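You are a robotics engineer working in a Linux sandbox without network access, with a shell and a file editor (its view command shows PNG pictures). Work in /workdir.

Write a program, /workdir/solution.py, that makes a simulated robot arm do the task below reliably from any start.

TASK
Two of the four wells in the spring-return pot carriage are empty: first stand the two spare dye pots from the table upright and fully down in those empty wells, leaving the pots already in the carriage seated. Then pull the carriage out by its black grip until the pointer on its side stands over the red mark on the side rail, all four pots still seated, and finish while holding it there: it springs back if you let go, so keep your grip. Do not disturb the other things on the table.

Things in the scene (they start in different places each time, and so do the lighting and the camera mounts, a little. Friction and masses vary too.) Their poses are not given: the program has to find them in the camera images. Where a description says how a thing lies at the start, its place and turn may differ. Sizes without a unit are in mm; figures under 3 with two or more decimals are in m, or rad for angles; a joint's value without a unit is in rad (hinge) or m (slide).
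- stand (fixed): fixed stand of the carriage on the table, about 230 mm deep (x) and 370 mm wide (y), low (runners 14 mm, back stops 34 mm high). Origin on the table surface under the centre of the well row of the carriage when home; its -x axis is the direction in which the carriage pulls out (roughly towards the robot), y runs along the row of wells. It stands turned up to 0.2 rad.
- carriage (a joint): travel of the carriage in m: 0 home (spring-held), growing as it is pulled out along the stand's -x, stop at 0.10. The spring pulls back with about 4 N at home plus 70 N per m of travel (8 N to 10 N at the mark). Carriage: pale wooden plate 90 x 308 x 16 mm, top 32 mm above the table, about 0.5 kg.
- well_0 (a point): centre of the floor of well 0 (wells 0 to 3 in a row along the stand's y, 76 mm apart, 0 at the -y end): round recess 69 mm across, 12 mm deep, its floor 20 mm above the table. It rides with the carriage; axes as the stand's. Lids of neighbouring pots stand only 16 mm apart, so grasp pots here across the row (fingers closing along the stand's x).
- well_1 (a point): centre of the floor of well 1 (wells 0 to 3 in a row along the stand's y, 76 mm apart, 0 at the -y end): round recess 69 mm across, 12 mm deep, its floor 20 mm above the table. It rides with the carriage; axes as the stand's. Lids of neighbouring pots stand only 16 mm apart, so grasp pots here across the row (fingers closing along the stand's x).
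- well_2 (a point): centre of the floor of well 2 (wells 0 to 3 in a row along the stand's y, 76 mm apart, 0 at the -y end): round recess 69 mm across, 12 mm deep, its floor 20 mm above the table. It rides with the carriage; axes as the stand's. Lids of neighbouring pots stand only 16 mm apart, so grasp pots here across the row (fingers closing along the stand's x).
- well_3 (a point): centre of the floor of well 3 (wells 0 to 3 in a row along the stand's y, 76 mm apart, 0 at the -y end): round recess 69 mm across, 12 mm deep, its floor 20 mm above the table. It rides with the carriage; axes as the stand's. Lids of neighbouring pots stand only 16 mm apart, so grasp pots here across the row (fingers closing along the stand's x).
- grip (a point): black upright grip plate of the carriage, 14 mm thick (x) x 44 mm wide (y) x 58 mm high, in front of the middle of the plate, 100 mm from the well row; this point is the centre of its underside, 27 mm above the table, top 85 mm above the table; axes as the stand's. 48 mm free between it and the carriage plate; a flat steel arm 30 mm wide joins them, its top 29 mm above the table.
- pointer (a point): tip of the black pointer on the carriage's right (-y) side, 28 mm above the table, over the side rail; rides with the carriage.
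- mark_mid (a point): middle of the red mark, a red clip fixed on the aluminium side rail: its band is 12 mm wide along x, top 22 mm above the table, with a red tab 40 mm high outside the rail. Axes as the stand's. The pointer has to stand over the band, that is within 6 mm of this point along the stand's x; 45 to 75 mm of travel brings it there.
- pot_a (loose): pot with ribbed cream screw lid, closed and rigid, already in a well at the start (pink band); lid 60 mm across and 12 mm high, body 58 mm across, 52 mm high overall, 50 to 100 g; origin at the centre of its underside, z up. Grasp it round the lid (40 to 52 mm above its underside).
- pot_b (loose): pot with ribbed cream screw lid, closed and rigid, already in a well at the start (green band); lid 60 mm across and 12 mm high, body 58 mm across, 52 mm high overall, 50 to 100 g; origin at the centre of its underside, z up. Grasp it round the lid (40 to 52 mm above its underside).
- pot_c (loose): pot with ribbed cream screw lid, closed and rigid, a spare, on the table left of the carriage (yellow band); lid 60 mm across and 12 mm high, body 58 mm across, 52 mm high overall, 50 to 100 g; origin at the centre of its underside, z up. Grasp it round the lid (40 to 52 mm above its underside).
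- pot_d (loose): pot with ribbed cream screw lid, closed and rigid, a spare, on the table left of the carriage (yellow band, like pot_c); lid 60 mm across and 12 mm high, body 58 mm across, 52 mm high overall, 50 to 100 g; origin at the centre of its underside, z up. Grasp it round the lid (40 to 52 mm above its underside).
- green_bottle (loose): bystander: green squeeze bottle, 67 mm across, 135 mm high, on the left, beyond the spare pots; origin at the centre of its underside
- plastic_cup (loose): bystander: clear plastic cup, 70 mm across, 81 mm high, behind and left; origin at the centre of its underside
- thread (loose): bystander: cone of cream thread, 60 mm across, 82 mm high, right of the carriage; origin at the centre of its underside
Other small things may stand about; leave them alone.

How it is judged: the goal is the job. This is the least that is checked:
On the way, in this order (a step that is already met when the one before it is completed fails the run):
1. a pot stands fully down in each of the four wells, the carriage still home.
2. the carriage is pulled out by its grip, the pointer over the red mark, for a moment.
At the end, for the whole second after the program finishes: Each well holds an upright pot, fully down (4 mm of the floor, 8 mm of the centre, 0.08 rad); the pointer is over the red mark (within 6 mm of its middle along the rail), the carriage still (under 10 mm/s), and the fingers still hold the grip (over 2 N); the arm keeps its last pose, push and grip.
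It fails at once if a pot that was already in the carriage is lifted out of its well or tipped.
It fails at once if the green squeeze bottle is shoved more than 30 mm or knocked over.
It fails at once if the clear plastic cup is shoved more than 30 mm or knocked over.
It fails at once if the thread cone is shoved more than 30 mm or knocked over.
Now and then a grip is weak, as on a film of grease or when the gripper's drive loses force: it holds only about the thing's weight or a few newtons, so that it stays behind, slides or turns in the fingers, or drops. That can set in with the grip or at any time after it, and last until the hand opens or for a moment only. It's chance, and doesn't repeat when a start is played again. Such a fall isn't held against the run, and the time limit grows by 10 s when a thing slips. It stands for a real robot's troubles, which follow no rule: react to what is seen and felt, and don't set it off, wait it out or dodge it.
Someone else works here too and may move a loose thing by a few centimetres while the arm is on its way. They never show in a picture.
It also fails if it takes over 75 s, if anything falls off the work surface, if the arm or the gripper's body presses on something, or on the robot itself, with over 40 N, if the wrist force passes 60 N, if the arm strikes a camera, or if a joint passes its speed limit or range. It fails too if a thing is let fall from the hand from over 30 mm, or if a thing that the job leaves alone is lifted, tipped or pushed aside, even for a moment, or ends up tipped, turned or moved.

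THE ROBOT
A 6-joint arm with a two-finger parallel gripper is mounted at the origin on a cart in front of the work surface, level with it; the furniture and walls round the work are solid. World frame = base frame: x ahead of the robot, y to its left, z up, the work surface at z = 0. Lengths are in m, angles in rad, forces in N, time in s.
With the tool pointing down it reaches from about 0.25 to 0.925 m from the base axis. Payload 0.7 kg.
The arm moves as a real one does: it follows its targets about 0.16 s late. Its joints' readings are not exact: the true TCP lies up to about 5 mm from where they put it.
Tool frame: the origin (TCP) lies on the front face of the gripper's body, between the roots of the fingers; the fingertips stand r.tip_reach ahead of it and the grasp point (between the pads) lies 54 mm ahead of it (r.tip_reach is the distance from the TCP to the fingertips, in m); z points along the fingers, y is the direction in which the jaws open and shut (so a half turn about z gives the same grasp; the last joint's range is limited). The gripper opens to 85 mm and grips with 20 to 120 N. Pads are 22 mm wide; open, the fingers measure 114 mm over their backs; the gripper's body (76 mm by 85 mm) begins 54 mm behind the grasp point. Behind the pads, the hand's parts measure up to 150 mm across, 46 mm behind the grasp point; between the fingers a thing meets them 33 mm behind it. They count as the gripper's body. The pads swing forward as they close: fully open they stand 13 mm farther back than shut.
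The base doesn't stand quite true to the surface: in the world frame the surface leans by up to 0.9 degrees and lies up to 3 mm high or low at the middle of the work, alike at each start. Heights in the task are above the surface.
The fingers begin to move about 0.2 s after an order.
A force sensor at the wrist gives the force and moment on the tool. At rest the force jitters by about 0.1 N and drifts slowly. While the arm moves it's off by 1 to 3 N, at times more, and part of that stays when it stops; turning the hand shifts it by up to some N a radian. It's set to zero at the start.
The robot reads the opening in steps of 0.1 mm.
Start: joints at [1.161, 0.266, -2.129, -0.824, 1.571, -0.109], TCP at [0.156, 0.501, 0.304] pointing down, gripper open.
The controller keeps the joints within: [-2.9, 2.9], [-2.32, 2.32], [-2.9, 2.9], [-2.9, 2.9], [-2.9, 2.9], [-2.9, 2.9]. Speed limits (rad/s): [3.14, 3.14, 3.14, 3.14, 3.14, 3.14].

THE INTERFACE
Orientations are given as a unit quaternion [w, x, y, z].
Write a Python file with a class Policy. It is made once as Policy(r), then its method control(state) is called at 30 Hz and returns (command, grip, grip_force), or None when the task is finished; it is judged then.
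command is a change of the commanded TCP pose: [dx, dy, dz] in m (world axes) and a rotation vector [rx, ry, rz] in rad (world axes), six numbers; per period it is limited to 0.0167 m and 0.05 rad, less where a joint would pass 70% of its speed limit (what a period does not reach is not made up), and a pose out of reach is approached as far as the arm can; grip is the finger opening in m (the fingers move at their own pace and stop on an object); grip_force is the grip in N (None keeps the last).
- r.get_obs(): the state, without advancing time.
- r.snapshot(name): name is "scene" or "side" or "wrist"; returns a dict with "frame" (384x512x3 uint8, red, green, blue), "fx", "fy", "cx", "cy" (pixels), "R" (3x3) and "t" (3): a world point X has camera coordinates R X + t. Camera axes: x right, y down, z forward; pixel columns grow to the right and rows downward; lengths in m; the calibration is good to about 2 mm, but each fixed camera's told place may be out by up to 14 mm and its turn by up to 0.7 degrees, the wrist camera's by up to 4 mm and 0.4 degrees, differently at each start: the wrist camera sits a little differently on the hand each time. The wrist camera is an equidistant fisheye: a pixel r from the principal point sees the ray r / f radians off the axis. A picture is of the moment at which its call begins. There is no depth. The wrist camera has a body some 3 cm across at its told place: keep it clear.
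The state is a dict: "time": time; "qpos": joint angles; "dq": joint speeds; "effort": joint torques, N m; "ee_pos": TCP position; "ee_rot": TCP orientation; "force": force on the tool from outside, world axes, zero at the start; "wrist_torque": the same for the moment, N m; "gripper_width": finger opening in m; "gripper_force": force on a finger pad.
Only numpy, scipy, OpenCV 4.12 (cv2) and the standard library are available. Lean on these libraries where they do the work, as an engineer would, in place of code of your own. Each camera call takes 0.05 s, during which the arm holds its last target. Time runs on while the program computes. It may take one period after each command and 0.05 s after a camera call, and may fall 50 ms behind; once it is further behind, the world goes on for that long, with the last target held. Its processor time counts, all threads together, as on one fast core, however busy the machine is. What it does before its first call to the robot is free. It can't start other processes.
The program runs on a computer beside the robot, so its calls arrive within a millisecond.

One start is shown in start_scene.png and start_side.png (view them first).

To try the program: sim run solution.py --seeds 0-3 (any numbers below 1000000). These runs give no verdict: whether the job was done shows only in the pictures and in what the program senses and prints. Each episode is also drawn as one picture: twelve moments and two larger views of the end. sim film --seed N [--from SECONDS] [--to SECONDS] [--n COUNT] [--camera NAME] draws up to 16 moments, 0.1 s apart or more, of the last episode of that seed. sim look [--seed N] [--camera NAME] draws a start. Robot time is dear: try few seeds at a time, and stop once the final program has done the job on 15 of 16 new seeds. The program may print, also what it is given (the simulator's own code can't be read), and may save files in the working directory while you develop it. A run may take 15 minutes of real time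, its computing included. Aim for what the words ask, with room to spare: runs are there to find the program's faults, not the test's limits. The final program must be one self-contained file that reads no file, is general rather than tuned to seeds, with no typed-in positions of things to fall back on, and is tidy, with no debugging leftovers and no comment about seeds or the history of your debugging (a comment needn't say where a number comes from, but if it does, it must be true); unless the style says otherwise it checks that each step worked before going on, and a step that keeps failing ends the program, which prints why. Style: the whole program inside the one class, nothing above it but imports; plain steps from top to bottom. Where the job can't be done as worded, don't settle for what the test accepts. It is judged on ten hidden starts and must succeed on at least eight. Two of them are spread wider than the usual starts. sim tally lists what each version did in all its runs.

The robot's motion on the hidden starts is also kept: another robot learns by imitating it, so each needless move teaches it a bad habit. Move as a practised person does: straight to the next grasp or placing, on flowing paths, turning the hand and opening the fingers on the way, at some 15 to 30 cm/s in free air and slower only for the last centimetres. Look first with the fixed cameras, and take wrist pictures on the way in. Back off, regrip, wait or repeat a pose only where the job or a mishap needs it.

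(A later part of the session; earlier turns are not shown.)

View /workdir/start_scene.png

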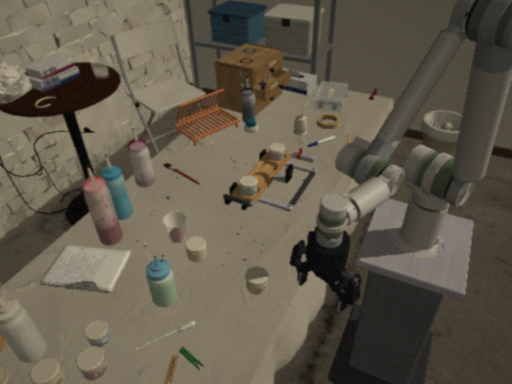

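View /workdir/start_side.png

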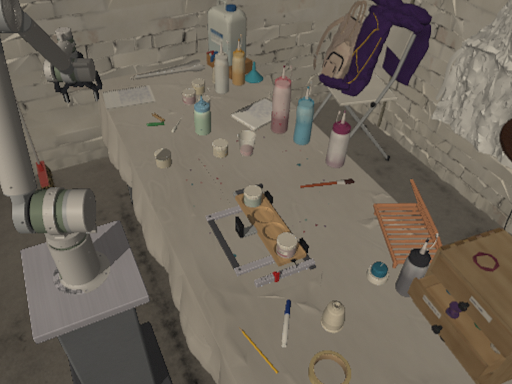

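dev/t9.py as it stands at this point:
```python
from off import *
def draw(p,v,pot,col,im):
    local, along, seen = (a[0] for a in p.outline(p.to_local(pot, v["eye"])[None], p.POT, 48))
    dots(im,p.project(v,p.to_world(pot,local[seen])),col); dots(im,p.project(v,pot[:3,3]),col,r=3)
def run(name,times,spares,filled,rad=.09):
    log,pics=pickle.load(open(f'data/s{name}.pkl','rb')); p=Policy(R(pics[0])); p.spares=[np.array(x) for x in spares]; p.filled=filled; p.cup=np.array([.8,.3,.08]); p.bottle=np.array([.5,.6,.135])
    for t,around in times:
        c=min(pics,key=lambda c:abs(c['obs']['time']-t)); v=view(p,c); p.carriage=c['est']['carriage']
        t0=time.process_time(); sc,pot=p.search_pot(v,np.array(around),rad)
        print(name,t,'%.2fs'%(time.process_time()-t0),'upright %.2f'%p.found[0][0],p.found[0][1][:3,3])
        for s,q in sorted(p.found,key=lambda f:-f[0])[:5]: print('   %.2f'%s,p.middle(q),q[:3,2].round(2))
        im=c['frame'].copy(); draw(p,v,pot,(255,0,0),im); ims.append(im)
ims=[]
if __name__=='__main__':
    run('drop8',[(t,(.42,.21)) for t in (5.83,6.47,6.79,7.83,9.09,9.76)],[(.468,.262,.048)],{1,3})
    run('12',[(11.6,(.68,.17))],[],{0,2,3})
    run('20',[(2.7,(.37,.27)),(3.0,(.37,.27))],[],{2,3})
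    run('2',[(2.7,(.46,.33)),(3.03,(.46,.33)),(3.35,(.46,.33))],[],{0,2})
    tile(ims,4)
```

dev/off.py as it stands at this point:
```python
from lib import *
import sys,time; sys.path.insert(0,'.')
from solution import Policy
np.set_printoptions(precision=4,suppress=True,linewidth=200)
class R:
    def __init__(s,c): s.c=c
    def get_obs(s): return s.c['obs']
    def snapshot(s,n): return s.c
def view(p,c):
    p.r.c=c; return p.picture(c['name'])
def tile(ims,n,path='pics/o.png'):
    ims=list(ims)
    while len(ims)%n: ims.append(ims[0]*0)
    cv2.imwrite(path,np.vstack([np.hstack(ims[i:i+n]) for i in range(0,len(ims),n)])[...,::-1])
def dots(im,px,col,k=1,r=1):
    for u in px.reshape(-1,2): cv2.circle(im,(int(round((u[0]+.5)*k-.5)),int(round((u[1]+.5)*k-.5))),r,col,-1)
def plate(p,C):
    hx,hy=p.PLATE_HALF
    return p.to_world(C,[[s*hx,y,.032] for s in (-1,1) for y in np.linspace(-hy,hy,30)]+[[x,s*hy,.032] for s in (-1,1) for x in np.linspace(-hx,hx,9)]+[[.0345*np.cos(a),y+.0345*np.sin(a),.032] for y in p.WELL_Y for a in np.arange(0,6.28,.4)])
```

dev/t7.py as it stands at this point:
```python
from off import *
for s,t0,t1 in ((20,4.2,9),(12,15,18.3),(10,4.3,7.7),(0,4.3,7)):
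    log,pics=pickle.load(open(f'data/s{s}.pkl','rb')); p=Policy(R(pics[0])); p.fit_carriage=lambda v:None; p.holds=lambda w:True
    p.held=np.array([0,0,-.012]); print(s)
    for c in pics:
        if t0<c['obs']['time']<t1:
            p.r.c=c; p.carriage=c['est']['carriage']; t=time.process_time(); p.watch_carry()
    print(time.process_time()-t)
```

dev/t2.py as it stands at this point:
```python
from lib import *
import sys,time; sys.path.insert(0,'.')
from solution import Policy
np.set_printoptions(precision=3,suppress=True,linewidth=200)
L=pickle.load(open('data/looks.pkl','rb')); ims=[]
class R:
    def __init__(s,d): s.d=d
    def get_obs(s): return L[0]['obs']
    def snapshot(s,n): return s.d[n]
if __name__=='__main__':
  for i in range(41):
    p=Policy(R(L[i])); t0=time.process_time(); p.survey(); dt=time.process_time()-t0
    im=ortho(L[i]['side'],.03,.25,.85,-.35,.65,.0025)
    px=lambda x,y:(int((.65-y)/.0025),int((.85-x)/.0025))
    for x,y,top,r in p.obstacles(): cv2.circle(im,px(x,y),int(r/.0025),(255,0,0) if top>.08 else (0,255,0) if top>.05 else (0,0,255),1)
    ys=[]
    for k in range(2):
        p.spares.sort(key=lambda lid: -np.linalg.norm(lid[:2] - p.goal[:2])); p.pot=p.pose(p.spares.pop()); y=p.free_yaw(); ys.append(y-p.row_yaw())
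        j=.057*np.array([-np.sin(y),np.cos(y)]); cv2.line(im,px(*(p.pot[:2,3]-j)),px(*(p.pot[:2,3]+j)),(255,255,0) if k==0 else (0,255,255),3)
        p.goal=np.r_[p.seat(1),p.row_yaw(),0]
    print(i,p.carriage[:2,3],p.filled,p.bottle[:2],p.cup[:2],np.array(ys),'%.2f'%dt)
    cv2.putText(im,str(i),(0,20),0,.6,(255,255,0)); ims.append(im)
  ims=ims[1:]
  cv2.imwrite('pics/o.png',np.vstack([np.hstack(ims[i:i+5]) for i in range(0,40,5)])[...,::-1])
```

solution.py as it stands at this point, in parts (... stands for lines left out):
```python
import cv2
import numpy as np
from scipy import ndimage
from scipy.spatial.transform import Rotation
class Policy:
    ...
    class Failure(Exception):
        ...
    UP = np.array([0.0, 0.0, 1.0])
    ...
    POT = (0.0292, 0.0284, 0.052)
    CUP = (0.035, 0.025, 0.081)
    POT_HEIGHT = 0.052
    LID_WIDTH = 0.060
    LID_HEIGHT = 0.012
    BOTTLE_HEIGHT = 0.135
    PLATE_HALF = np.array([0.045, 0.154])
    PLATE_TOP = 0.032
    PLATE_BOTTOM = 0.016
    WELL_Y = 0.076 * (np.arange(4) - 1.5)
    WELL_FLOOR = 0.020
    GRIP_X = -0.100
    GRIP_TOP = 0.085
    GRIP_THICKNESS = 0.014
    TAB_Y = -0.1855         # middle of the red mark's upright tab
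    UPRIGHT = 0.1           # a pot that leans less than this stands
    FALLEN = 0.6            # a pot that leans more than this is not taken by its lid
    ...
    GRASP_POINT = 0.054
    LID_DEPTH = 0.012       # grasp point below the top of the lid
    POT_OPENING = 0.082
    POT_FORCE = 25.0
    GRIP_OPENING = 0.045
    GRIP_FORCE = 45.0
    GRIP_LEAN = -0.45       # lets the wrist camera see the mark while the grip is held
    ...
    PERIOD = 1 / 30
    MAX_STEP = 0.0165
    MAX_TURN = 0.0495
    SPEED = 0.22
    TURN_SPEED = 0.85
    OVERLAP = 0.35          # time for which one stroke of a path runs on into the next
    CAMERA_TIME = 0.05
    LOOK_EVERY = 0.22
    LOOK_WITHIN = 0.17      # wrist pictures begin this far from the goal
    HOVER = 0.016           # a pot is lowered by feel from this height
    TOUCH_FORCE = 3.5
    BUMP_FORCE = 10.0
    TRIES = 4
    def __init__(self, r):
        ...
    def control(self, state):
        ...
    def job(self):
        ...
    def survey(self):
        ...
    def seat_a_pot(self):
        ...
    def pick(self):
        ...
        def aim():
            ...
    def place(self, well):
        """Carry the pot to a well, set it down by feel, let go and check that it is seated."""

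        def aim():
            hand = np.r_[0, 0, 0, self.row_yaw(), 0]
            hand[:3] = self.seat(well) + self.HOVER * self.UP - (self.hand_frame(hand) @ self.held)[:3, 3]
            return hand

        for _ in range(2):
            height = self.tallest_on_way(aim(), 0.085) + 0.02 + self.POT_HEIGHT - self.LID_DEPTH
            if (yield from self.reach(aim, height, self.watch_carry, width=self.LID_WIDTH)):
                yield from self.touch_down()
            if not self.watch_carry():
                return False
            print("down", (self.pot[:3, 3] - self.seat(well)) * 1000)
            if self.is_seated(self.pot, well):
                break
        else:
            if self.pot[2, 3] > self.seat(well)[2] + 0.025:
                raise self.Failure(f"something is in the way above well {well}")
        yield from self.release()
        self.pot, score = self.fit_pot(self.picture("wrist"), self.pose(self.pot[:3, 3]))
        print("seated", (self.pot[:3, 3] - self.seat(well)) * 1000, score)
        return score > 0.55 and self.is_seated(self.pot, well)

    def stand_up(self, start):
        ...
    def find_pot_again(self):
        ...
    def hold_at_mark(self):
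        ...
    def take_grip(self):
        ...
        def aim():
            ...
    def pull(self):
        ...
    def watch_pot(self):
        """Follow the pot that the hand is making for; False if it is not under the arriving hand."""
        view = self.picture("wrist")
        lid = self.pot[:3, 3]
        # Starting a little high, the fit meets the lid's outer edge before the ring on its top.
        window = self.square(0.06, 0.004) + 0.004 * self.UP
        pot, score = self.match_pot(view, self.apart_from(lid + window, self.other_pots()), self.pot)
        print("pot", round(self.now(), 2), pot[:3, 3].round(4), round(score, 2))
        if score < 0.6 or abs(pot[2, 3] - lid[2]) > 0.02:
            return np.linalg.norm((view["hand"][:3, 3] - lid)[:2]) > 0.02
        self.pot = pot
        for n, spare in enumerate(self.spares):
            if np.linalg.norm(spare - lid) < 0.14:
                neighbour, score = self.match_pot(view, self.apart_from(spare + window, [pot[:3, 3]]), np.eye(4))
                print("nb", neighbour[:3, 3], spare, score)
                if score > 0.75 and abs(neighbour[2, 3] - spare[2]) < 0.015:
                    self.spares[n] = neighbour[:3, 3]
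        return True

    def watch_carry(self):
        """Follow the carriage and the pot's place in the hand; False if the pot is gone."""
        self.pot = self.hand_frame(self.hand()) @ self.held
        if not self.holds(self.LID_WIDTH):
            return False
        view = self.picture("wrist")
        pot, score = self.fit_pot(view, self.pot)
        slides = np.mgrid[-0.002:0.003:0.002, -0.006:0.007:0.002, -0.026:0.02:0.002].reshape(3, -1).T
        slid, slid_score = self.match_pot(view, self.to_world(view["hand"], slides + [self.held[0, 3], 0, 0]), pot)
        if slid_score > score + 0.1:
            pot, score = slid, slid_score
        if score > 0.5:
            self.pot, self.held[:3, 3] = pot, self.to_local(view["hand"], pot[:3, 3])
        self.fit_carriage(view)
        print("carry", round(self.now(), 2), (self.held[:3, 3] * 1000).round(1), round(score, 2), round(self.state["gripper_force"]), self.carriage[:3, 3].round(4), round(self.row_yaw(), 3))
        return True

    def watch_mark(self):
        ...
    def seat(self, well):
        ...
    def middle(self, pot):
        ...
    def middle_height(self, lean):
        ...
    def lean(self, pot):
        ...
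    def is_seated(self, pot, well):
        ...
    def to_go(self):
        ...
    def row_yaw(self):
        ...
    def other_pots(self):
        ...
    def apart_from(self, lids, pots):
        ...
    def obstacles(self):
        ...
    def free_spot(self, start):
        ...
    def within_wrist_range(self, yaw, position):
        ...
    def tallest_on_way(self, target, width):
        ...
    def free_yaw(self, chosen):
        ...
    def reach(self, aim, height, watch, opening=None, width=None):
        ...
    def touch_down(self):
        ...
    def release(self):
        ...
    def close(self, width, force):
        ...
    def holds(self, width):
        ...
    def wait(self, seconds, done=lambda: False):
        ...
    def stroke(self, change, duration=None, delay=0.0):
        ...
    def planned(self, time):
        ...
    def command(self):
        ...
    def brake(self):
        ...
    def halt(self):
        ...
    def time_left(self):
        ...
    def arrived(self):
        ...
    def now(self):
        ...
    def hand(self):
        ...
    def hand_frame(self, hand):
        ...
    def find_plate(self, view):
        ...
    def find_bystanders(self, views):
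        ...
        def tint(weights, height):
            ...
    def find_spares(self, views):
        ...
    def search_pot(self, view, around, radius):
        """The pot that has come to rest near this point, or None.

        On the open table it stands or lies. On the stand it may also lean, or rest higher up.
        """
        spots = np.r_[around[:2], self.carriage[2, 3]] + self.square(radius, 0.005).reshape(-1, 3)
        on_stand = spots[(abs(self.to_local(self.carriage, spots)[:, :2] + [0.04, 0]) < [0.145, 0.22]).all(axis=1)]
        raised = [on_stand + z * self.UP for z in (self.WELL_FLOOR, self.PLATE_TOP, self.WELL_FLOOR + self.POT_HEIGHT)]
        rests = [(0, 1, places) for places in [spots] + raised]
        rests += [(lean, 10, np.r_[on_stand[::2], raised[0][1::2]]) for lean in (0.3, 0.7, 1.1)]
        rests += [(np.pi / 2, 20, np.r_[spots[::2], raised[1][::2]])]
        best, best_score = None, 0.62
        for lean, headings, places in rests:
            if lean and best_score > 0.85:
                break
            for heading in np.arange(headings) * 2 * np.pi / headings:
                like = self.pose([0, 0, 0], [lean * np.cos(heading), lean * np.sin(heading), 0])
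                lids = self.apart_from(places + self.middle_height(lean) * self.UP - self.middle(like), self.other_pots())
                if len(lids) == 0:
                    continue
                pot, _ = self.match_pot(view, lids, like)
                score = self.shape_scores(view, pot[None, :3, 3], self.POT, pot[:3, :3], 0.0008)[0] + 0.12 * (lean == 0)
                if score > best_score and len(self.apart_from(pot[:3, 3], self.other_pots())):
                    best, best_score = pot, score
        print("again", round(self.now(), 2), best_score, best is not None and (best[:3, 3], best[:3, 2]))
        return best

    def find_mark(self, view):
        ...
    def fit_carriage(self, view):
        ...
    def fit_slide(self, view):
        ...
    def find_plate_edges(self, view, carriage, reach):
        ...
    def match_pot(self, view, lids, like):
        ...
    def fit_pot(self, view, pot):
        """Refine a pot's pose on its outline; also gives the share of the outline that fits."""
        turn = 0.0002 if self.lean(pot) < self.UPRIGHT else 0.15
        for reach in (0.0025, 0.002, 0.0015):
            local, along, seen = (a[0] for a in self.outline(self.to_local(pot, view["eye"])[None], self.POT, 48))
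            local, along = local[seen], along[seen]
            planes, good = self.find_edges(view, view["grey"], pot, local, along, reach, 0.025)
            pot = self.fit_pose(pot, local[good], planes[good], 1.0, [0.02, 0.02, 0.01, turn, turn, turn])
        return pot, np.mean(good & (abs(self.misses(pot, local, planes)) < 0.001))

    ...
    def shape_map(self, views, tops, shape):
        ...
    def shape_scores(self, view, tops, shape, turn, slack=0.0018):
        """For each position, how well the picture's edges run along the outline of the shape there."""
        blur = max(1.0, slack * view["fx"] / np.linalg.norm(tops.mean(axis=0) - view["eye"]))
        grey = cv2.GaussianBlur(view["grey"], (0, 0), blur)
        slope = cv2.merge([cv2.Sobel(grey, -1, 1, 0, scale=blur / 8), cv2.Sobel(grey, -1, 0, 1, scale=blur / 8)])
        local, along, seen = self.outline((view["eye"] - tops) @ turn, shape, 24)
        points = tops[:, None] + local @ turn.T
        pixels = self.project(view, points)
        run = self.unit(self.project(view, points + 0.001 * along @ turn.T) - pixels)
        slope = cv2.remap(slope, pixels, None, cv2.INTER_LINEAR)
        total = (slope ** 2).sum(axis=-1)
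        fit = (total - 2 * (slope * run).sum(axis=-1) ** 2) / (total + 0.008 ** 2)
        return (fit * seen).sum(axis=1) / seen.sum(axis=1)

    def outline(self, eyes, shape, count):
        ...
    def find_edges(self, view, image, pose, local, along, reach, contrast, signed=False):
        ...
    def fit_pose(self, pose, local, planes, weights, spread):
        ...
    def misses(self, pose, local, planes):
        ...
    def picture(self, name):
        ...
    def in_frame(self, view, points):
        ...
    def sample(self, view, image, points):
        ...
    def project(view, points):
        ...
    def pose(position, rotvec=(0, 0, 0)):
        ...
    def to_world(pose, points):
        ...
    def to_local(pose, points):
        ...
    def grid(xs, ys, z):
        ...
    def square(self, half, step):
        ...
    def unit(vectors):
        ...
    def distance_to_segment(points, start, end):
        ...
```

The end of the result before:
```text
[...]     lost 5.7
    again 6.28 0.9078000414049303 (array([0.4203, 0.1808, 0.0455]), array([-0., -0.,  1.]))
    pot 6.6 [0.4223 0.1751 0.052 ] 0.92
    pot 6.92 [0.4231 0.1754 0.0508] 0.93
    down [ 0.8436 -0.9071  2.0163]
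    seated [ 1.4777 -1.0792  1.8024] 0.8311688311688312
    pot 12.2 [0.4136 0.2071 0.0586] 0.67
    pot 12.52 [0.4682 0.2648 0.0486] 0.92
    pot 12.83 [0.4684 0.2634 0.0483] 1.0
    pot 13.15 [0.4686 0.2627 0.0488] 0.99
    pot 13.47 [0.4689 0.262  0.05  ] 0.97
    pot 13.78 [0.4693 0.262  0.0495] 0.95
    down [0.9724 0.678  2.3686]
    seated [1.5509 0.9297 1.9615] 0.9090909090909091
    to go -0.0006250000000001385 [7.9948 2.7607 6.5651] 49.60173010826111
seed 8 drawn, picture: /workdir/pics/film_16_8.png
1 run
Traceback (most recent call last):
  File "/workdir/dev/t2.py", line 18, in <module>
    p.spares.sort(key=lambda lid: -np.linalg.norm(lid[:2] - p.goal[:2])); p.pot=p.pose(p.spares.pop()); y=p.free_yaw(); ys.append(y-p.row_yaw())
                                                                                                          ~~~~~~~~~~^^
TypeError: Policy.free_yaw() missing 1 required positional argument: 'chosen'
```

```bash
cd /workdir; sed -i 's/p.free_yaw()/p.free_yaw(None)/' dev/t2.py; python3 dev/t2.py | awk '{print $1,$(NF)}' | tr '\n' ' '; cp pics/o.png pics/o1.png; cat > dev/t10.py <<'E'
from t9 import *
rows=[]
for s in (0,1,2,5,8,10,11,12,14,20):
    log,pics=pickle.load(open(f'data/s{s}.pkl','rb')); p=Policy(R(pics[0])); p.cup=p.bottle=np.array([2,2,2.])
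    out=[]
    for i,c in enumerate(pics[:-1]):
        e=c['est']['pot']
        if c['name']!='wrist' or c['obs']['gripper_width']<.08 or e is None or e[2,3]>.062: continue
        v=view(p,c); pot,sc=p.match_pot(v,(e[:3,3]+p.square(.06,.004)+[0,0,.004]).reshape(-1,3),np.eye(4))
        j=[p.shape_scores(v,pot[None,:3,3],p.POT,pot[:3,:3],k)[0] for k in (.0008,.0015)]
        out.append('%.2f/%.2f/%.2f'%(sc,*j))
        if sc<.8 or j[0]<.65: im=c['frame'].copy(); draw(p,v,pot,(255,0,0),im); cv2.putText(im,f'{s} '+out[-1],(0,20),0,.6,(0,0,255),2); rows.append(im)
    print(s,' '.join(out))
tile(rows,4)
E
python3 dev/t10.py
```

View /workdir/pics/o.png

```text
0 0.66 1 0.54 2 0.55 3 0.54 4 0.54 5 0.54 6 0.55 7 0.58 8 0.53 9 0.55 10 0.54 11 0.59 12 0.54 13 0.54 14 0.54 15 0.58 16 0.54 17 0.54 18 0.55 19 0.56 20 0.51 21 0.53 22 0.55 23 0.57 24 0.54 25 0.54 26 0.52 27 0.56 28 0.53 29 0.54 30 0.54 31 0.59 32 0.53 33 0.53 34 0.53 35 0.58 36 0.54 37 0.55 38 0.52 39 0.58 40 0.53 0 0.93/0.90/0.90 1.00/0.87/0.84 0.96/0.89/0.91 1.00/0.87/0.92 0.96/0.88/0.84 0.96/0.89/0.87 1.00/0.85/0.86 1.00/0.92/0.84 0.96/0.88/0.92
1 0.99/0.85/0.87 1.00/0.93/0.96 0.97/0.89/0.85 0.99/0.93/0.84 0.99/0.90/0.86 0.77/0.41/0.42 0.99/0.90/0.86 0.99/0.88/0.80 1.00/0.88/0.82
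2 0.97/0.87/0.85 0.98/0.90/0.85 0.81/0.72/0.79 0.94/0.77/0.74 0.96/0.84/0.79 0.91/0.74/0.68 0.99/0.89/0.86 1.00/0.95/0.88
5 0.87/0.87/0.86 0.99/0.93/0.92 1.00/0.91/0.96 1.00/0.81/0.80 0.99/0.90/0.90 0.79/0.39/0.44 0.99/0.89/0.87 0.96/0.89/0.91 0.97/0.94/0.94
8 0.87/0.88/0.84 1.00/0.93/0.87 0.98/0.82/0.86 0.93/0.83/0.83 0.97/0.87/0.81 0.95/0.86/0.88 0.92/0.83/0.89 0.93/0.89/0.77 0.67/0.23/0.23 0.92/0.81/0.75 1.00/0.89/0.87 0.99/0.90/0.87 0.97/0.85/0.82 0.95/0.85/0.85
10 0.99/0.86/0.83 0.94/0.87/0.92 1.00/0.85/0.91 1.00/0.82/0.78 0.97/0.92/0.87 0.86/0.62/0.54 0.95/0.87/0.89 1.00/0.86/0.80 0.99/0.91/0.88
11 0.94/0.88/0.88 1.00/0.93/0.96 0.95/0.91/0.87 0.88/0.84/0.80 0.81/0.86/0.85 0.92/0.88/0.87 0.95/0.85/0.82 0.95/0.87/0.86
12 1.00/0.90/0.91 1.00/0.94/0.95 0.96/0.86/0.83 0.97/0.81/0.75 1.00/0.92/0.86 0.84/0.82/0.84 0.97/0.89/0.90 0.99/0.91/0.83 0.99/0.84/0.73 0.94/0.88/0.89 0.92/0.87/0.85 0.97/0.74/0.71 0.82/0.87/0.86 0.78/0.88/0.82
14 0.94/0.92/0.92 0.97/0.91/0.87 0.98/0.87/0.89 0.96/0.87/0.89 0.99/0.94/0.93 0.49/0.17/0.14 0.92/0.71/0.70 0.94/0.94/0.94 0.99/0.90/0.89 0.95/0.97/0.92
20 0.94/0.82/0.77 0.89/0.92/0.89 0.97/0.93/0.90 0.95/0.84/0.76 0.86/0.73/0.76 0.92/0.82/0.82 0.96/0.91/0.86
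```

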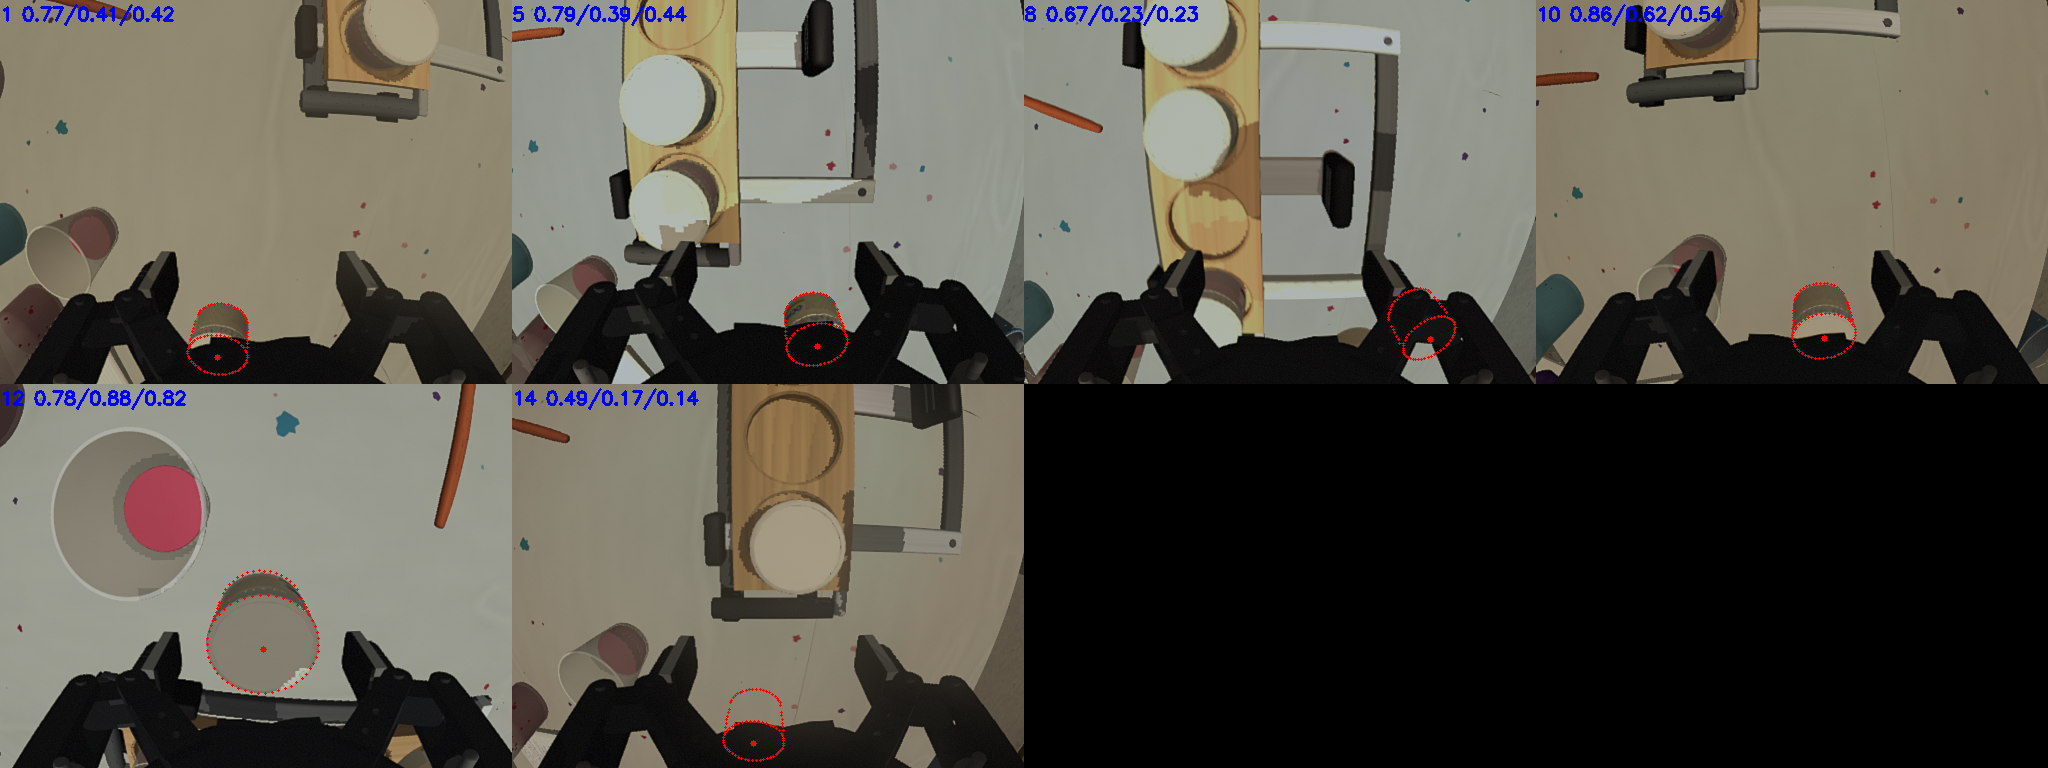

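```bash
cd /workdir; python3 - <<'E'
s=open('solution.py').read()
def rep(a,b,n=1):
    global s
    assert s.count(a)==n,(s.count(a),a)
    s=s.replace(a,b)
rep('''        return pot, np.mean(good & (abs(self.misses(pot, local, planes)) < 0.001))''','''        return pot, self.shape_scores(view, pot[None, :3, 3], self.POT, pot[:3, :3], 0.0008)[0]''')
rep("also gives the share of the outline that fits.","also gives the score of the fit, which is 1 at best.")
rep('''                pot, _ = self.match_pot(view, lids, like)
                score = self.shape_scores(view, pot[None, :3, 3], self.POT, pot[:3, :3], 0.0008)[0] + 0.12 * (lean == 0)
''','''                pot, score = self.match_pot(view, lids, like)
                score += 0.12 * (lean == 0)     # a slight lean often fits an upright pot just as well
''')
rep("if score < 0.6 or","if score < 0.5 or")
rep("if score > 0.75 and","if score > 0.65 and")
rep("return score > 0.55 and","return score > 0.45 and")
rep("        if score > 0.5:\n            self.pot, self.held","        if score > 0.45:\n            self.pot, self.held")
rep('''        points = tops[:, None] + local @ turn.T
''','''        used = seen.any(axis=0)
        points, along, seen = tops[:, None] + local[:, used] @ turn.T, along[:, used], seen[:, used]
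''')
open('solution.py','w').write(s)
E
cat > dev/t7.py <<'E'
from off import *
import io,contextlib
for s in (0,1,2,5,8,10,11,12,14,20):
    log,pics=pickle.load(open(f'data/s{s}.pkl','rb')); p=Policy(R(pics[0])); p.fit_carriage=lambda v:None; p.holds=lambda w:True
    out=[]; p.held=p.pose([0,0,-.012],[np.pi,0,0])
    for c in pics[2:-2]:
        w=c['obs']['gripper_width']; p.r.c=c; p.carriage=c['est']['carriage']
        if .058<w<.061:
            f=io.StringIO()
            with contextlib.redirect_stdout(f): p.watch_carry()
            out.append('%.0f,%.0f:%s'%(p.held[0,3]*1e3,p.held[2,3]*1e3,f.getvalue().split(']')[1].split()[0]))
        elif .061<w<.08 and last<.061:
            out.append('[SEATED %.2f]'%p.fit_pot(view(p,c),p.pose(p.pot[:3,3]))[1]); p.held=p.pose([0,0,-.012],[np.pi,0,0])
        last=w
    print(s,' '.join(out))
E
python3 dev/t7.py; python3 dev/t2.py | awk '{print $1,$(NF)}' | head -5
```

View /workdir/pics/o.png

```text
0 0,-9:0.88 0,-9:0.83 0,-9:0.83 0,-9:0.86 0,-9:0.85 1,-9:0.7 1,-9:0.72 0,-9:0.69 1,-10:0.72 [SEATED 0.03] 1,-10:0.81 1,-10:0.83 1,-10:0.76 1,-10:0.8 1,-10:0.8 [SEATED 0.02]
1 1,-11:0.93 1,-11:0.92 1,-11:0.96 1,-11:0.92 1,-11:0.91 1,-11:0.9 1,-11:0.85 1,-11:0.88 1,-12:0.78 1,-12:0.7 2,-12:0.68 1,-11:0.88 [SEATED 0.87] 1,-11:0.91 1,-11:0.92 1,-11:0.92 1,-11:0.92 1,-11:0.92 1,-12:0.84 1,-12:0.76 2,-12:0.75 1,-11:0.91 [SEATED 0.90]
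2 2,-17:0.89 2,-17:0.93 2,-18:0.96 2,-18:0.94 2,-18:0.94 2,-18:0.8 2,-18:0.89 2,-18:0.8 2,-18:0.79 [SEATED 0.81] 0,-12:0.94 0,-12:0.94 0,-12:0.94 0,-12:0.82 1,-13:0.76 [SEATED 0.71]
5 0,-10:0.94 0,-10:0.96 0,-9:0.93 0,-10:0.93 1,-10:0.86 1,-10:0.86 1,-11:0.84 1,-10:0.66 1,-10:0.93 [SEATED 0.89] 1,-10:0.94 1,-11:0.95 1,-11:0.91 0,-10:0.92 1,-11:0.86 1,-11:0.79 1,-11:0.79 1,-11:0.92 [SEATED 0.87]
8 1,-11:0.8 1,-10:0.85 1,-10:0.73 2,-11:0.64 1,-11:0.85 [SEATED 0.86] 0,-11:0.87 1,-11:0.73 1,-12:0.58 1,-12:0.81 [SEATED 0.90]
10 0,-10:0.93 0,-10:0.93 0,-10:0.92 0,-10:0.9 0,-10:0.93 0,-10:0.89 0,-10:0.85 1,-11:0.59 1,-11:0.85 [SEATED 0.86] 1,-10:0.93 1,-10:0.94 1,-10:0.92 1,-10:0.94 1,-10:0.9 1,-11:0.89 1,-11:0.87 1,-11:0.84 [SEATED 0.79]
11 0,-13:0.91 0,-13:0.92 0,-13:0.94 0,-13:0.92 0,-13:0.93 0,-13:0.9 0,-13:0.78 0,-13:0.9 1,-14:0.81 [SEATED 0.81] 1,-13:0.91 1,-13:0.91 1,-13:0.92 1,-13:0.91 2,-14:0.87 2,-14:0.75 2,-14:0.86 3,-15:0.86 [SEATED 0.77]
12 1,-10:0.92 0,-10:0.95 1,-10:0.84 1,-10:0.82 1,-11:0.79 1,-11:0.72 1,-11:0.62 0,-10:0.79 [SEATED 0.81] 0,-11:0.92 0,-10:0.89 0,-10:0.95 -0,-10:0.86 -0,-10:0.82 0,-10:0.7 0,-10:0.76 1,-12:0.59 1,-18:0.76 [SEATED 0.78]
14 1,-10:0.68 1,-10:0.71 1,-10:0.63 1,-11:0.74 1,-10:0.92 [SEATED 0.85] 1,-10:0.85 1,-11:0.76 1,-11:0.77 2,-12:0.86 [SEATED 0.80]
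20 1,-12:0.81 1,-12:0.8 1,-12:0.84 1,-12:0.82 1,-12:0.88 1,-12:0.83 1,-12:0.72 1,-12:0.81 1,-12:0.82 1,-12:0.9 1,-13:0.96 [SEATED 0.94] 2,-13:0.92 2,-13:0.91 2,-14:0.92 2,-14:0.83 2,-14:0.88 2,-15:0.72 2,-14:0.83 2,-14:0.9 [SEATED 0.91]
0 0.64
1 0.44
2 0.45
3 0.47
4 0.46
```

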